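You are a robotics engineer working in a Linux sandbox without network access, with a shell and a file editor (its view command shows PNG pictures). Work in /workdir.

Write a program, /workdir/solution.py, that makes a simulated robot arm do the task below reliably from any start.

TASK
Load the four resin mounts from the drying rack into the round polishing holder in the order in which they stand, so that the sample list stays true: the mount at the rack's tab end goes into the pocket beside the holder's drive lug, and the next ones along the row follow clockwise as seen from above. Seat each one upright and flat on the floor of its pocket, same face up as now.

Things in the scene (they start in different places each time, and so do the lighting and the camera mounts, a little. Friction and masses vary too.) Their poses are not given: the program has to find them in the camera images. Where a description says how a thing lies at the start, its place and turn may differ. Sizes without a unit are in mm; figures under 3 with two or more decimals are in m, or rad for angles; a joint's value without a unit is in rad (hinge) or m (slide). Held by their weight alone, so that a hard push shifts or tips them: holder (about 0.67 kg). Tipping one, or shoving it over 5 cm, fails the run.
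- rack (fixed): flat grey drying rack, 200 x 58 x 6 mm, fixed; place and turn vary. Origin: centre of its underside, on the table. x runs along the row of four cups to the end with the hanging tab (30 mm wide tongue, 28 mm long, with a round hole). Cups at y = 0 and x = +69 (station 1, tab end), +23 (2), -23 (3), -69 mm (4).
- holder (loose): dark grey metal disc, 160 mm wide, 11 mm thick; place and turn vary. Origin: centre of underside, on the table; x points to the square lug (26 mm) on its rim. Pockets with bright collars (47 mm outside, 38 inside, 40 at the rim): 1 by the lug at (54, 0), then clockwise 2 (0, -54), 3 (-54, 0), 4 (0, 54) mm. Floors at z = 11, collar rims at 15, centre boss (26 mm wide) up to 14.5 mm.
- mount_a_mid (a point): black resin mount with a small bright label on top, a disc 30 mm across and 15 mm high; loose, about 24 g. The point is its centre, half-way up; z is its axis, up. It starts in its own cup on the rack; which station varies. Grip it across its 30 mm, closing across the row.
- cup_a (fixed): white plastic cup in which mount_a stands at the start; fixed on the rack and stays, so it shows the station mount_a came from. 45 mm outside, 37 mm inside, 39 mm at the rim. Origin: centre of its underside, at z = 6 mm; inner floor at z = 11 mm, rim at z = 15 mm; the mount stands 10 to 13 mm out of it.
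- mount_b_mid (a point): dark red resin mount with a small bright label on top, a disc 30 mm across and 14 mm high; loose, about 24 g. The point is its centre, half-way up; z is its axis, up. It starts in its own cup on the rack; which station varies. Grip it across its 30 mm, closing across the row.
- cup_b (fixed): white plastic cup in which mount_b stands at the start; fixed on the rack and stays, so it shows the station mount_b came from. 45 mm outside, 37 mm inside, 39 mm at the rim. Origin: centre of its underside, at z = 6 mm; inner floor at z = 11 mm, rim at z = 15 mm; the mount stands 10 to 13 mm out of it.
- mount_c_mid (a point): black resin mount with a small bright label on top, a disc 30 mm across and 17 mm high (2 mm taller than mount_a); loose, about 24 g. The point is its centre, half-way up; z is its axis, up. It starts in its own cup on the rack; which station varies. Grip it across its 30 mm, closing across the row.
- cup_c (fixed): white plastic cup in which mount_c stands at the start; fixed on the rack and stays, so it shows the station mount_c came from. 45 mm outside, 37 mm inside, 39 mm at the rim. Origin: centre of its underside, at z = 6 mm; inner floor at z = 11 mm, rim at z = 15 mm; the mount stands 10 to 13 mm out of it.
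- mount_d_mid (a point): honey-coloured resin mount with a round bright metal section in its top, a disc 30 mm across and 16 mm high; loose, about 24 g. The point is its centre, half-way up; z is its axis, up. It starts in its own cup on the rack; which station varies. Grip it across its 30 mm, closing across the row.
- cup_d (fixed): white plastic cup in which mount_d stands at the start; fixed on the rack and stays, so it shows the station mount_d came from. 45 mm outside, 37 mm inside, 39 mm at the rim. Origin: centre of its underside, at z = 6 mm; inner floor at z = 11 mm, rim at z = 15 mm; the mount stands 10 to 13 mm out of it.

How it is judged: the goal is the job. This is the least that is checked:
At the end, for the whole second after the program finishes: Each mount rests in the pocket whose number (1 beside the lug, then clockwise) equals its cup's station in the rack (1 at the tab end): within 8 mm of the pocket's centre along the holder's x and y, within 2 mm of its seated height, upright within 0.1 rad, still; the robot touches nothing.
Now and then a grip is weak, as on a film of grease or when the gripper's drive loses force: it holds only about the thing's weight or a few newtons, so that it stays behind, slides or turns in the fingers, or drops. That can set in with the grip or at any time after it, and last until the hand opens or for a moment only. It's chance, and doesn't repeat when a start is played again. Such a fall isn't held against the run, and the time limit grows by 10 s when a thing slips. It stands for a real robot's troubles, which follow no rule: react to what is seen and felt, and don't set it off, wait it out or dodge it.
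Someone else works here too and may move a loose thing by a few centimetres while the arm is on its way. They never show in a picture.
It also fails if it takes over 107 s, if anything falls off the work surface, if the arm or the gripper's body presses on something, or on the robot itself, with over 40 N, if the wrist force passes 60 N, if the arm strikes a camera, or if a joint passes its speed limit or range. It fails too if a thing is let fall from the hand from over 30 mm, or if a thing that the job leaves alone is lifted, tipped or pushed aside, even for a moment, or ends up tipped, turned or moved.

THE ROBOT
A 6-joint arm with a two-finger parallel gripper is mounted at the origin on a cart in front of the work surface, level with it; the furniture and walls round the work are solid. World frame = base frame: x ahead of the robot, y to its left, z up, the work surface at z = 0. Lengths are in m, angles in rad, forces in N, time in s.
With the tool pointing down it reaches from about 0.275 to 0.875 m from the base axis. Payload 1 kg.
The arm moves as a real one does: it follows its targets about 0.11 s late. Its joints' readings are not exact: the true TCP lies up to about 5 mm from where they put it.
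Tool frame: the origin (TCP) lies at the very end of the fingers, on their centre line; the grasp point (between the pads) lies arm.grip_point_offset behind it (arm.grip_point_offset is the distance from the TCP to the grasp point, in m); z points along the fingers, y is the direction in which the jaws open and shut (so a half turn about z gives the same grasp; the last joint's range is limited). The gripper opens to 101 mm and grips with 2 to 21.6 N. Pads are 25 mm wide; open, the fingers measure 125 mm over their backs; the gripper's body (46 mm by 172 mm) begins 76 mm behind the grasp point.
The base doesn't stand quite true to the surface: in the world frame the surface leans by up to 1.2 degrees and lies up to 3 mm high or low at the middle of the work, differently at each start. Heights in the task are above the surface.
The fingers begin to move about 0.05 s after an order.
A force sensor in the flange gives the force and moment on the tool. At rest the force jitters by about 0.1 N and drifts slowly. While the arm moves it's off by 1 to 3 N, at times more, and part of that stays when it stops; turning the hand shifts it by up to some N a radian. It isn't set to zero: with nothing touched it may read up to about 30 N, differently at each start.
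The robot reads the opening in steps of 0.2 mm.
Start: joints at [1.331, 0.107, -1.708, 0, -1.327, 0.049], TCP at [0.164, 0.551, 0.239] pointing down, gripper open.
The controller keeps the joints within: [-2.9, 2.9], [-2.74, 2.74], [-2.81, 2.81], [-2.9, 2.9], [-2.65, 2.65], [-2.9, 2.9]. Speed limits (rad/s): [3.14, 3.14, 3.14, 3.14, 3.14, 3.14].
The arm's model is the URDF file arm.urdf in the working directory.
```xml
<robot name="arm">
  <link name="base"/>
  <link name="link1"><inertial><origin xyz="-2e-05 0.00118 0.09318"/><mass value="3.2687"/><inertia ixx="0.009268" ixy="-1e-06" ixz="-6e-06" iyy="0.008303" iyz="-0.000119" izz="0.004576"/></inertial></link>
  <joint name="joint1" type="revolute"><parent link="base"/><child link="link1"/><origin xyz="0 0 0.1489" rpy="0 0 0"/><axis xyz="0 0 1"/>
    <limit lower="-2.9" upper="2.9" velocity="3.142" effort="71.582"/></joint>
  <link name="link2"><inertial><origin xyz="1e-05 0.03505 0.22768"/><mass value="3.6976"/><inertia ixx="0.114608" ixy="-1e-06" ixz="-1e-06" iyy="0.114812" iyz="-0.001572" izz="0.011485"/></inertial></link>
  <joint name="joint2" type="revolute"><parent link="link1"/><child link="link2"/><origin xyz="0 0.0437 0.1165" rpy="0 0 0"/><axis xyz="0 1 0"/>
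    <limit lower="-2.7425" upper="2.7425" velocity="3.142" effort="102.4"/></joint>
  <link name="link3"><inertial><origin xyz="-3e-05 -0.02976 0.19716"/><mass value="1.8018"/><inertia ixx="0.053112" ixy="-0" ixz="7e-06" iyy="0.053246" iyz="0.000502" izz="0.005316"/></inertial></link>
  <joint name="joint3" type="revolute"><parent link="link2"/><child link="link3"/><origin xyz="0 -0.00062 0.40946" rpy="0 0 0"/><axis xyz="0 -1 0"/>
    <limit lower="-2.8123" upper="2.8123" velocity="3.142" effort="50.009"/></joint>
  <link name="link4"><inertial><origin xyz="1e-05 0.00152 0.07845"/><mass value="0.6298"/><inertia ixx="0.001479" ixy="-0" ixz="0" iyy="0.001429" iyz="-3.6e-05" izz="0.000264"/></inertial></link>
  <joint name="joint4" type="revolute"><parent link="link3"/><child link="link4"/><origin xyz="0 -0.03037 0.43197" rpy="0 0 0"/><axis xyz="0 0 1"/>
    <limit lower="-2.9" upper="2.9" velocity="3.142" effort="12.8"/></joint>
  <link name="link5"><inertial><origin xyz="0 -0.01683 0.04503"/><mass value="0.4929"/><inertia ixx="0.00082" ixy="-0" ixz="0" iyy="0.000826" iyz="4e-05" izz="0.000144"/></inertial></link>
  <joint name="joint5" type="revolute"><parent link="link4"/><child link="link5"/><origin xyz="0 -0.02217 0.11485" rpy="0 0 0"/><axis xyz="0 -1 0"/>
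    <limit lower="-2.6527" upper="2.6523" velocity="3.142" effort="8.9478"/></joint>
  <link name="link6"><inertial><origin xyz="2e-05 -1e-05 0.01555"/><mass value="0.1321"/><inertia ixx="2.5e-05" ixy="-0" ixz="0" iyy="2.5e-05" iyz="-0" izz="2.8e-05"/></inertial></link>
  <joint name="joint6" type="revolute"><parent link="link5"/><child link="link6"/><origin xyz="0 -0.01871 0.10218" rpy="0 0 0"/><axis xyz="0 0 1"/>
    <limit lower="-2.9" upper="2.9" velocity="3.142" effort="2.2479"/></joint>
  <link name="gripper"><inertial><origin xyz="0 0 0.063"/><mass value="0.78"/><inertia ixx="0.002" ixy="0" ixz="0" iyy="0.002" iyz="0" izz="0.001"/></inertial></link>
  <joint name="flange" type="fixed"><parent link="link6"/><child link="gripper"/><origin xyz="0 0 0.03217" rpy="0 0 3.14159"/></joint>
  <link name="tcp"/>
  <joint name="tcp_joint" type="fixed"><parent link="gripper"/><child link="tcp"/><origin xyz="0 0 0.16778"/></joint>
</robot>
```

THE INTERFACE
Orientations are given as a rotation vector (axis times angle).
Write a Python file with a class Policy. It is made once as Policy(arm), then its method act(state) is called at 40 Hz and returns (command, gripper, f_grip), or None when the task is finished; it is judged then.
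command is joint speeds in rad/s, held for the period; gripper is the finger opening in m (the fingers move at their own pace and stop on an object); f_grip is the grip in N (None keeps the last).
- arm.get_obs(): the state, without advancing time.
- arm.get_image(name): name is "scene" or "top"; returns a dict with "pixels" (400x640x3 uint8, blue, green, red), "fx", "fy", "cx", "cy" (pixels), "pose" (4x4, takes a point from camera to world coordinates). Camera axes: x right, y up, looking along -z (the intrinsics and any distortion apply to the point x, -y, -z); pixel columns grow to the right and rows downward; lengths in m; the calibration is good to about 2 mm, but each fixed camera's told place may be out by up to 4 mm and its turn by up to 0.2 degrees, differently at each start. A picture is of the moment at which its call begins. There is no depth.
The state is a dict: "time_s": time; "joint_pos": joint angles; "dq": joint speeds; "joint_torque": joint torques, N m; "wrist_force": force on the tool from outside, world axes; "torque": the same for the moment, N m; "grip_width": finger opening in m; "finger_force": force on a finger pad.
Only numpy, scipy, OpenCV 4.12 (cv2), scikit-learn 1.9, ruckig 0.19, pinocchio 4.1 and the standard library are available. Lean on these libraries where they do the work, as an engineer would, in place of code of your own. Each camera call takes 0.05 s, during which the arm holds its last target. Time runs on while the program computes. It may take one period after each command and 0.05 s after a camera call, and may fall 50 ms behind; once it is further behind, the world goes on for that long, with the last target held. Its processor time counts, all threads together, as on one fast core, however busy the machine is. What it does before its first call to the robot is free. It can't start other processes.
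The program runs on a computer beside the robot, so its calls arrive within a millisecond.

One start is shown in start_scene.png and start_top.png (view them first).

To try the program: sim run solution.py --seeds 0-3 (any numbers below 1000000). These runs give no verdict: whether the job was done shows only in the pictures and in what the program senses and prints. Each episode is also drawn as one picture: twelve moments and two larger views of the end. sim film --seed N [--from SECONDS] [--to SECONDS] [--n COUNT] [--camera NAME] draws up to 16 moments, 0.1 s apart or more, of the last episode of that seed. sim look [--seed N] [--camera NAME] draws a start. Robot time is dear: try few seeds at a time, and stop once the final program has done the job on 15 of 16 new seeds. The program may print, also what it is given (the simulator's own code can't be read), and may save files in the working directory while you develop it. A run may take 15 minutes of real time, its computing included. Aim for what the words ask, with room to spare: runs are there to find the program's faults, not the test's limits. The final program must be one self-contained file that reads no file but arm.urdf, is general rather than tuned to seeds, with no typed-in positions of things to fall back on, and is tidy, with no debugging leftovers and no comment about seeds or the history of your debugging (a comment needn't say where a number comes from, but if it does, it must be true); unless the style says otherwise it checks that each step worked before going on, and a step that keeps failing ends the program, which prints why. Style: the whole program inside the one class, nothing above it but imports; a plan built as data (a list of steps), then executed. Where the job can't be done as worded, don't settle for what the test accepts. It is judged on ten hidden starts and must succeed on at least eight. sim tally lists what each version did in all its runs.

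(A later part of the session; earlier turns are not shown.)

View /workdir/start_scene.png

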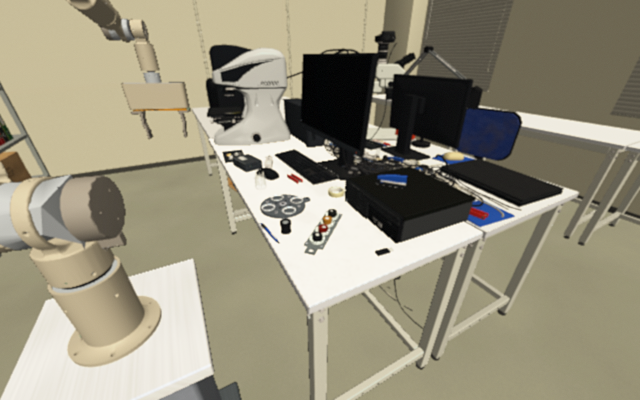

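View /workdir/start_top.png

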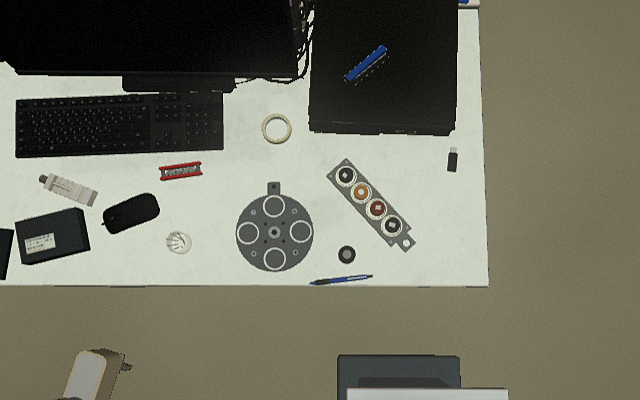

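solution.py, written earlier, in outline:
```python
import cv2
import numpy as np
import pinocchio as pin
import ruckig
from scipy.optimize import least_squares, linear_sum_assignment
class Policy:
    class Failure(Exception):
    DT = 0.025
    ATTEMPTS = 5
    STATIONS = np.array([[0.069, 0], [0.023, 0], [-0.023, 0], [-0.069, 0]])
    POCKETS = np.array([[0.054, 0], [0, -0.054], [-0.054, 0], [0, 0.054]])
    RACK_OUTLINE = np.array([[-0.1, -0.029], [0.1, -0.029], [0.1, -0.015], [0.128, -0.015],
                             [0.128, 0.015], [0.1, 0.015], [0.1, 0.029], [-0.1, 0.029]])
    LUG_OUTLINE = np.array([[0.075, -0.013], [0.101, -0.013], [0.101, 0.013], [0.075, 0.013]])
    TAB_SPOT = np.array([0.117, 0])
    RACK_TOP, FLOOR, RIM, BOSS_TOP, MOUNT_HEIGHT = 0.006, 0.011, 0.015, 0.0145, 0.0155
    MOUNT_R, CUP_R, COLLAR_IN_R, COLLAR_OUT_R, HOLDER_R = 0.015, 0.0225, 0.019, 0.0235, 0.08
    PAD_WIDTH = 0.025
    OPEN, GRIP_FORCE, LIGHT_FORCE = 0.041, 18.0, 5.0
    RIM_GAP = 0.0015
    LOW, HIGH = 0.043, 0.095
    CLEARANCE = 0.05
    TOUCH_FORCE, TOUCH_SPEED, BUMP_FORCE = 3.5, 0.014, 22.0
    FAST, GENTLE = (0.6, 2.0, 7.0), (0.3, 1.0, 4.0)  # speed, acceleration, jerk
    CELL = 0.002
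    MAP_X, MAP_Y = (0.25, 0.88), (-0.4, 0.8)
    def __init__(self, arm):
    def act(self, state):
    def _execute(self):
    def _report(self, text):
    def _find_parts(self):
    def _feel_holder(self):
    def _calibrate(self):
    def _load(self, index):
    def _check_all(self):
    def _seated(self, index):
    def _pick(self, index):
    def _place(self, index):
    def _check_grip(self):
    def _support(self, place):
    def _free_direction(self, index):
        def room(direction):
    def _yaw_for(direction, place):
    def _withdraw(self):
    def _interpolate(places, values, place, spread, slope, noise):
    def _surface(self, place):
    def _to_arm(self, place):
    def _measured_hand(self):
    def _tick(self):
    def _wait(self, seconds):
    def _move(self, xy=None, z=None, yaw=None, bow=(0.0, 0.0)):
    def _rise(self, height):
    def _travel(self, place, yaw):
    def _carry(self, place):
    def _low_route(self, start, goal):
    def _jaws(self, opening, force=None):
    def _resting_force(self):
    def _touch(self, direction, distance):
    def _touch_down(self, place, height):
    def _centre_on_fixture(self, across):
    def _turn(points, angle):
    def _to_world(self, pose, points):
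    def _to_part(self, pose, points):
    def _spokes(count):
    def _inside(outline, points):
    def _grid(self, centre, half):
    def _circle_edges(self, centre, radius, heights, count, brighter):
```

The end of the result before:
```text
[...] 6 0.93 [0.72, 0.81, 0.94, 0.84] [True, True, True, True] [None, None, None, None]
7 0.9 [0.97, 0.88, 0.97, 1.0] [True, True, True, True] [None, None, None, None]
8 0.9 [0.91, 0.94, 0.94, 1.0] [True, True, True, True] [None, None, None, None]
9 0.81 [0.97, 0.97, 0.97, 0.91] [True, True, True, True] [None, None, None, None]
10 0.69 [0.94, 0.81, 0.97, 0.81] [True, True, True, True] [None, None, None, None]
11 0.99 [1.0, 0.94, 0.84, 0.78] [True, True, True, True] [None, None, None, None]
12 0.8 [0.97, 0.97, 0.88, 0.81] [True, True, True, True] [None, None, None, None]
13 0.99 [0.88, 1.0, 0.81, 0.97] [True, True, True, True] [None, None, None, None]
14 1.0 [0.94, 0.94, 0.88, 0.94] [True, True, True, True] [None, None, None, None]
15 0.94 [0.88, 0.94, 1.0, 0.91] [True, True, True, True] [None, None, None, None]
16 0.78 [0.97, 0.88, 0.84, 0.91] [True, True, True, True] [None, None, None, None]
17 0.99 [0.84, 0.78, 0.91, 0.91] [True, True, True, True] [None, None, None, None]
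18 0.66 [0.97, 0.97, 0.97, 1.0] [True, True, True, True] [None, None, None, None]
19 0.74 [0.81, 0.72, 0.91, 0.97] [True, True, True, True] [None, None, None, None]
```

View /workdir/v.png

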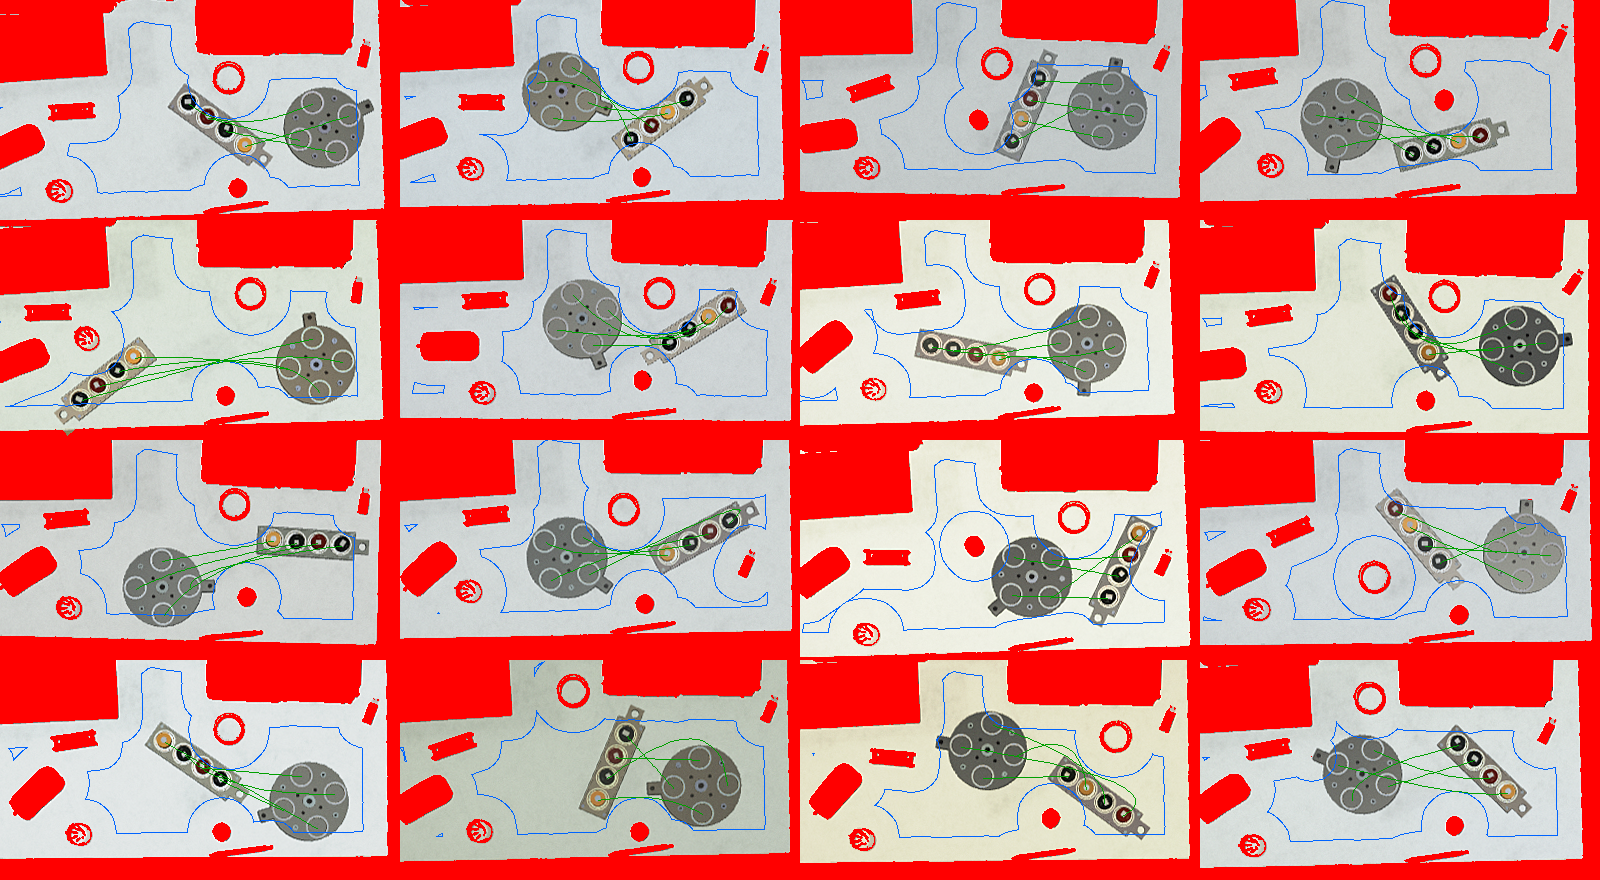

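```bash
cd /workdir; cat > tv4.py <<'E'
import cv2,numpy as np,pickle,time
np.set_printoptions(linewidth=200,suppress=True)
from solution import Policy
d=pickle.load(open('data/p1_3637.pkl','rb'))
P=Policy(None);P.camera=d['top'][0];out=[]
for i in (18,10,5,19):
    im=cv2.imread(f'looks/top{i}.png').astype(np.float32);g=cv2.cvtColor(im,6)
    h=P._search(g,P.holder_views,P.map);print(h)
    for k in range(3): h,a=P._fit(g,P.holder_edges,h);print(h,a)
    _,_,o,fd=P._edge_offsets(g,P.holder_edges,h,.003,0);print((o[:64]*1000).round(1));print((o[64:].reshape(8,28)*1000).round(1)[:4])
    G=np.dstack(np.meshgrid(np.arange(-220,220),np.arange(-220,220)))*.0005
    v=P._sample(im,P._to_world(h,G),.015).clip(0,255).astype('uint8')
    for c in P.POCKETS: cv2.circle(v,(int(220+c[0]*2000),int(220+c[1]*2000)),42,(0,0,255))
    cv2.circle(v,(220,220),160,(0,0,255));out.append(v)
cv2.imwrite('v.png',np.hstack(out))
E
python3 tv4.py
```

View /workdir/v.png

```text
[0.586     0.284     1.3962634]
[0.58612925 0.28306416 1.3942258 ] 0.6597222222222222
[0.58615158 0.28304948 1.39466873] 0.6597222222222222
[0.58611574 0.28304097 1.39420755] 0.6597222222222222
[-0.5 -1.7 -2.  -2.2 -1.7 -1.5 -1.7 -1.7 -1.7 -1.5 -2.2 -2.2 -2.5 -2.2 -2.7 -3.  -3.  -2.5 -2.5 -2.2 -2.7 -2.7 -2.2 -2.5 -3.  -2.2 -2.2 -2.2 -1.7 -2.  -1.7 -1.5 -1.  -2.  -2.  -1.7 -0.7 -1.  -2.
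 -2.  -2.2 -1.7 -2.2 -2.2 -2.  -2.2 -1.2 -2.  -1.2 -2.  -2.5 -2.7 -2.7 -2.5 -3.  -2.5 -2.7 -2.5 -2.7 -2.2 -2.2 -2.7 -2.   3. ]
[[-0.7 -1.2 -0.7 -1.  -0.7 -0.5 -0.7  0.   0.   0.8  0.3  0.3  1.3  1.3  1.5  1.5  0.8  0.8  0.8  0.  -0.2 -0.2 -1.  -1.  -1.2 -1.2 -1.  -1.5]
 [ 2.5  3.   2.5  1.8  2.   1.3  1.3  0.3  0.5  0.3  0.   0.3  0.   0.3  0.   0.3  0.   0.3  0.3  0.5  0.3  0.5  1.   1.5  2.   1.8  2.   2.5]
 [-0.2  0.5  1.   1.   1.   1.   0.5  0.8  0.3  0.5  1.   0.8  0.5  0.8  0.  -0.2  0.  -0.7 -0.7 -1.2 -1.2 -2.  -2.  -1.5 -1.5 -1.  -0.7  0. ]
 [ 0.8  1.3  0.5  0.5  0.3 -0.2  0.3 -0.5 -0.2 -0.5  0.   0.3  1.   0.8  1.8  1.8  1.5  1.8  2.   2.5  2.8  2.5  2.8  1.8  1.8  2.   1.8  1.5]]
[0.518      0.084      3.05432619]
[0.51993223 0.08545418 3.07400649] 0.6875
[0.51991531 0.08546675 3.07337269] 0.6875
[0.51993472 0.08549635 3.07311264] 0.6909722222222222
[-1.5 -1.7 -2.7 -2.2 -2.2 -2.2 -3.  -2.2 -2.7 -2.2 -2.5 -2.  -2.5 -2.7 -2.5 -2.5 -1.2 -2.7 -2.5 -2.7 -2.7 -1.7 -2.7 -2.7 -3.  -2.2 -2.5 -2.7 -2.5 -2.7 -2.2 -1.7 -0.7 -1.  -2.5 -1.5 -1.5 -1.7 -0.7
 -1.7 -1.2 -1.2 -1.5 -1.5 -1.  -1.7 -0.5 -1.7 -1.  -1.2 -0.7 -1.2 -1.  -2.2 -1.7 -1.7 -2.7 -2.2 -2.2 -2.2 -2.5 -3.  -2.7 -3. ]
[[-1.7 -1.5 -1.2 -1.  -0.5 -0.5  0.  -0.2  0.   0.5  1.   1.   1.3  0.8  0.8  1.   0.5  0.5  0.8  0.5  0.8  0.3  0.  -0.5 -0.7 -1.2 -1.2 -1.2]
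 [ 2.   2.   2.3  2.   1.8  1.5  1.5  0.8  0.5  0.8  0.5  0.  -0.5 -0.5 -0.2 -0.5  0.   0.   0.5  1.   1.3  1.8  1.8  2.   2.3  2.3  2.3  1.8]
 [-0.5 -0.2  0.5  0.3  0.8  1.   1.   1.5  1.3  1.3  1.   0.8 -0.2  0.5 -0.2 -0.5 -0.5 -1.  -1.2 -1.  -1.2 -0.7 -1.  -0.7 -1.  -1.  -0.5 -0.7]
 [ 1.   0.5  0.5  0.5  0.5  0.   0.3  0.  -0.2  0.3  0.3  0.3  0.5  0.   0.8  0.5  1.3  1.8  1.8  2.   2.3  2.   2.   2.3  2.   2.   2.   1.3]]
[0.582      0.332      4.36332313]
[0.58381003 0.33401858 4.34688478] 0.7222222222222222
[0.58381319 0.33404893 4.34713144] 0.71875
[0.58380287 0.33398498 4.34697512] 0.7256944444444444
[ 0.3 -3.  -1.5 -2.5 -2.  -2.2 -1.  -1.7 -2.  -2.2 -2.2 -1.7 -1.7 -2.7 -1.7 -2.  -1.  -1.7 -2.7 -2.  -2.  -1.2 -2.5 -2.  -2.5 -1.2 -2.2 -1.7 -1.7 -1.7 -1.2 -1.2 -1.  -1.  -0.7 -0.5 -0.5 -0.2 -1.5
 -1.  -1.7 -1.  -1.7 -1.2 -1.2 -1.5 -1.5 -1.7 -1.5 -1.7 -1.2 -2.2 -2.5 -2.2 -2.7 -2.7 -2.2 -2.5 -2.7 -2.5 -2.5 -2.5 -2.   3. ]
[[-0.7 -1.5 -1.5 -0.7 -1.  -0.7 -0.5  0.  -0.5  0.5  0.8  1.   0.5  1.   1.3  0.8  1.8  1.   0.5  0.8 -0.2  0.  -0.5 -0.7 -0.2 -1.7 -0.7 -1. ]
 [ 2.5  2.8 -1.7 -3.   2.5  2.   1.8  0.8  0.5  0.5  0.  -0.2  0.3  0.3  0.  -0.2  0.   0.8  0.3  0.8  1.   1.   1.8  1.   1.3 -3.   2.   2.5]
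 [-0.2  0.   0.   0.5  0.5  0.8  0.5  0.8  1.   1.   0.5  0.3  0.5  0.   0.3  0.5  0.5 -0.5 -0.7 -0.7 -0.5 -1.  -2.2 -1.7 -1.  -0.5 -1.5 -0.7]
 [ 1.5  2.3  0.8  1.   0.3  0.8  0.3 -0.2  0.3  0.3 -0.2  0.5  0.3  0.5  0.8  1.   1.3  1.5  1.8  1.5  1.5  1.5  1.  -0.5 -3.   1.8  2.   2. ]]
[0.538      0.332      1.13446401]
[0.53868172 0.33294235 1.16607809] 0.7430555555555556
[0.53866132 0.33297598 1.1659203 ] 0.7361111111111112
[0.53867601 0.33294655 1.16612309] 0.7395833333333334
[ 1.  -2.  -1.7 -1.7 -2.2 -1.  -1.7 -1.7 -2.  -1.2 -1.7 -1.5 -1.7 -1.5 -1.5 -1.5 -1.2 -2.5 -1.2 -2.5 -2.7 -2.5 -1.7 -2.  -2.5 -2.2 -2.5 -2.  -2.  -1.7 -1.7 -2.  -1.7 -1.7 -1.5 -2.2 -1.2 -1.2 -2.2
 -1.7 -1.5 -0.7 -1.7 -1.5 -1.5 -1.7 -1.5 -2.2 -1.5 -2.  -1.7 -2.7 -2.  -1.7 -2.2 -2.5 -2.5 -1.5 -2.2 -2.2 -1.5 -2.  -2.2 -0.7]
[[-1.  -1.  -1.2 -0.7 -0.7 -0.5 -0.5  0.   0.  -0.2  0.3  0.8  0.5  0.8  1.   0.8  1.5  0.5  0.3  0.3 -0.2 -0.2 -0.5 -1.  -1.2 -1.  -1.5 -1.2]
 [ 1.8  1.8  1.8  2.   1.8  1.3  1.3  1.   0.8  0.5 -0.5  0.   0.3  0.3  0.3  0.   0.3  0.8  0.5  0.5  0.8  0.8  1.3  0.8  1.8  1.8  1.5  2. ]
 [ 0.   0.   0.8  1.   0.8  1.3  1.   0.5  1.   0.8  0.3  0.5  0.5  0.8  0.   0.  -0.2 -1.  -1.  -1.  -1.5 -1.2 -1.7 -1.5 -1.2 -1.  -1.2 -0.7]
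 [ 1.5  1.   1.   0.5  0.8  0.5  0.  -0.5  0.  -0.2  0.3  0.3  0.8  0.8  1.3  1.8  1.8  1.8  2.   2.   2.3  2.8  3.   2.   1.5  1.   1.5  1.5]]
```

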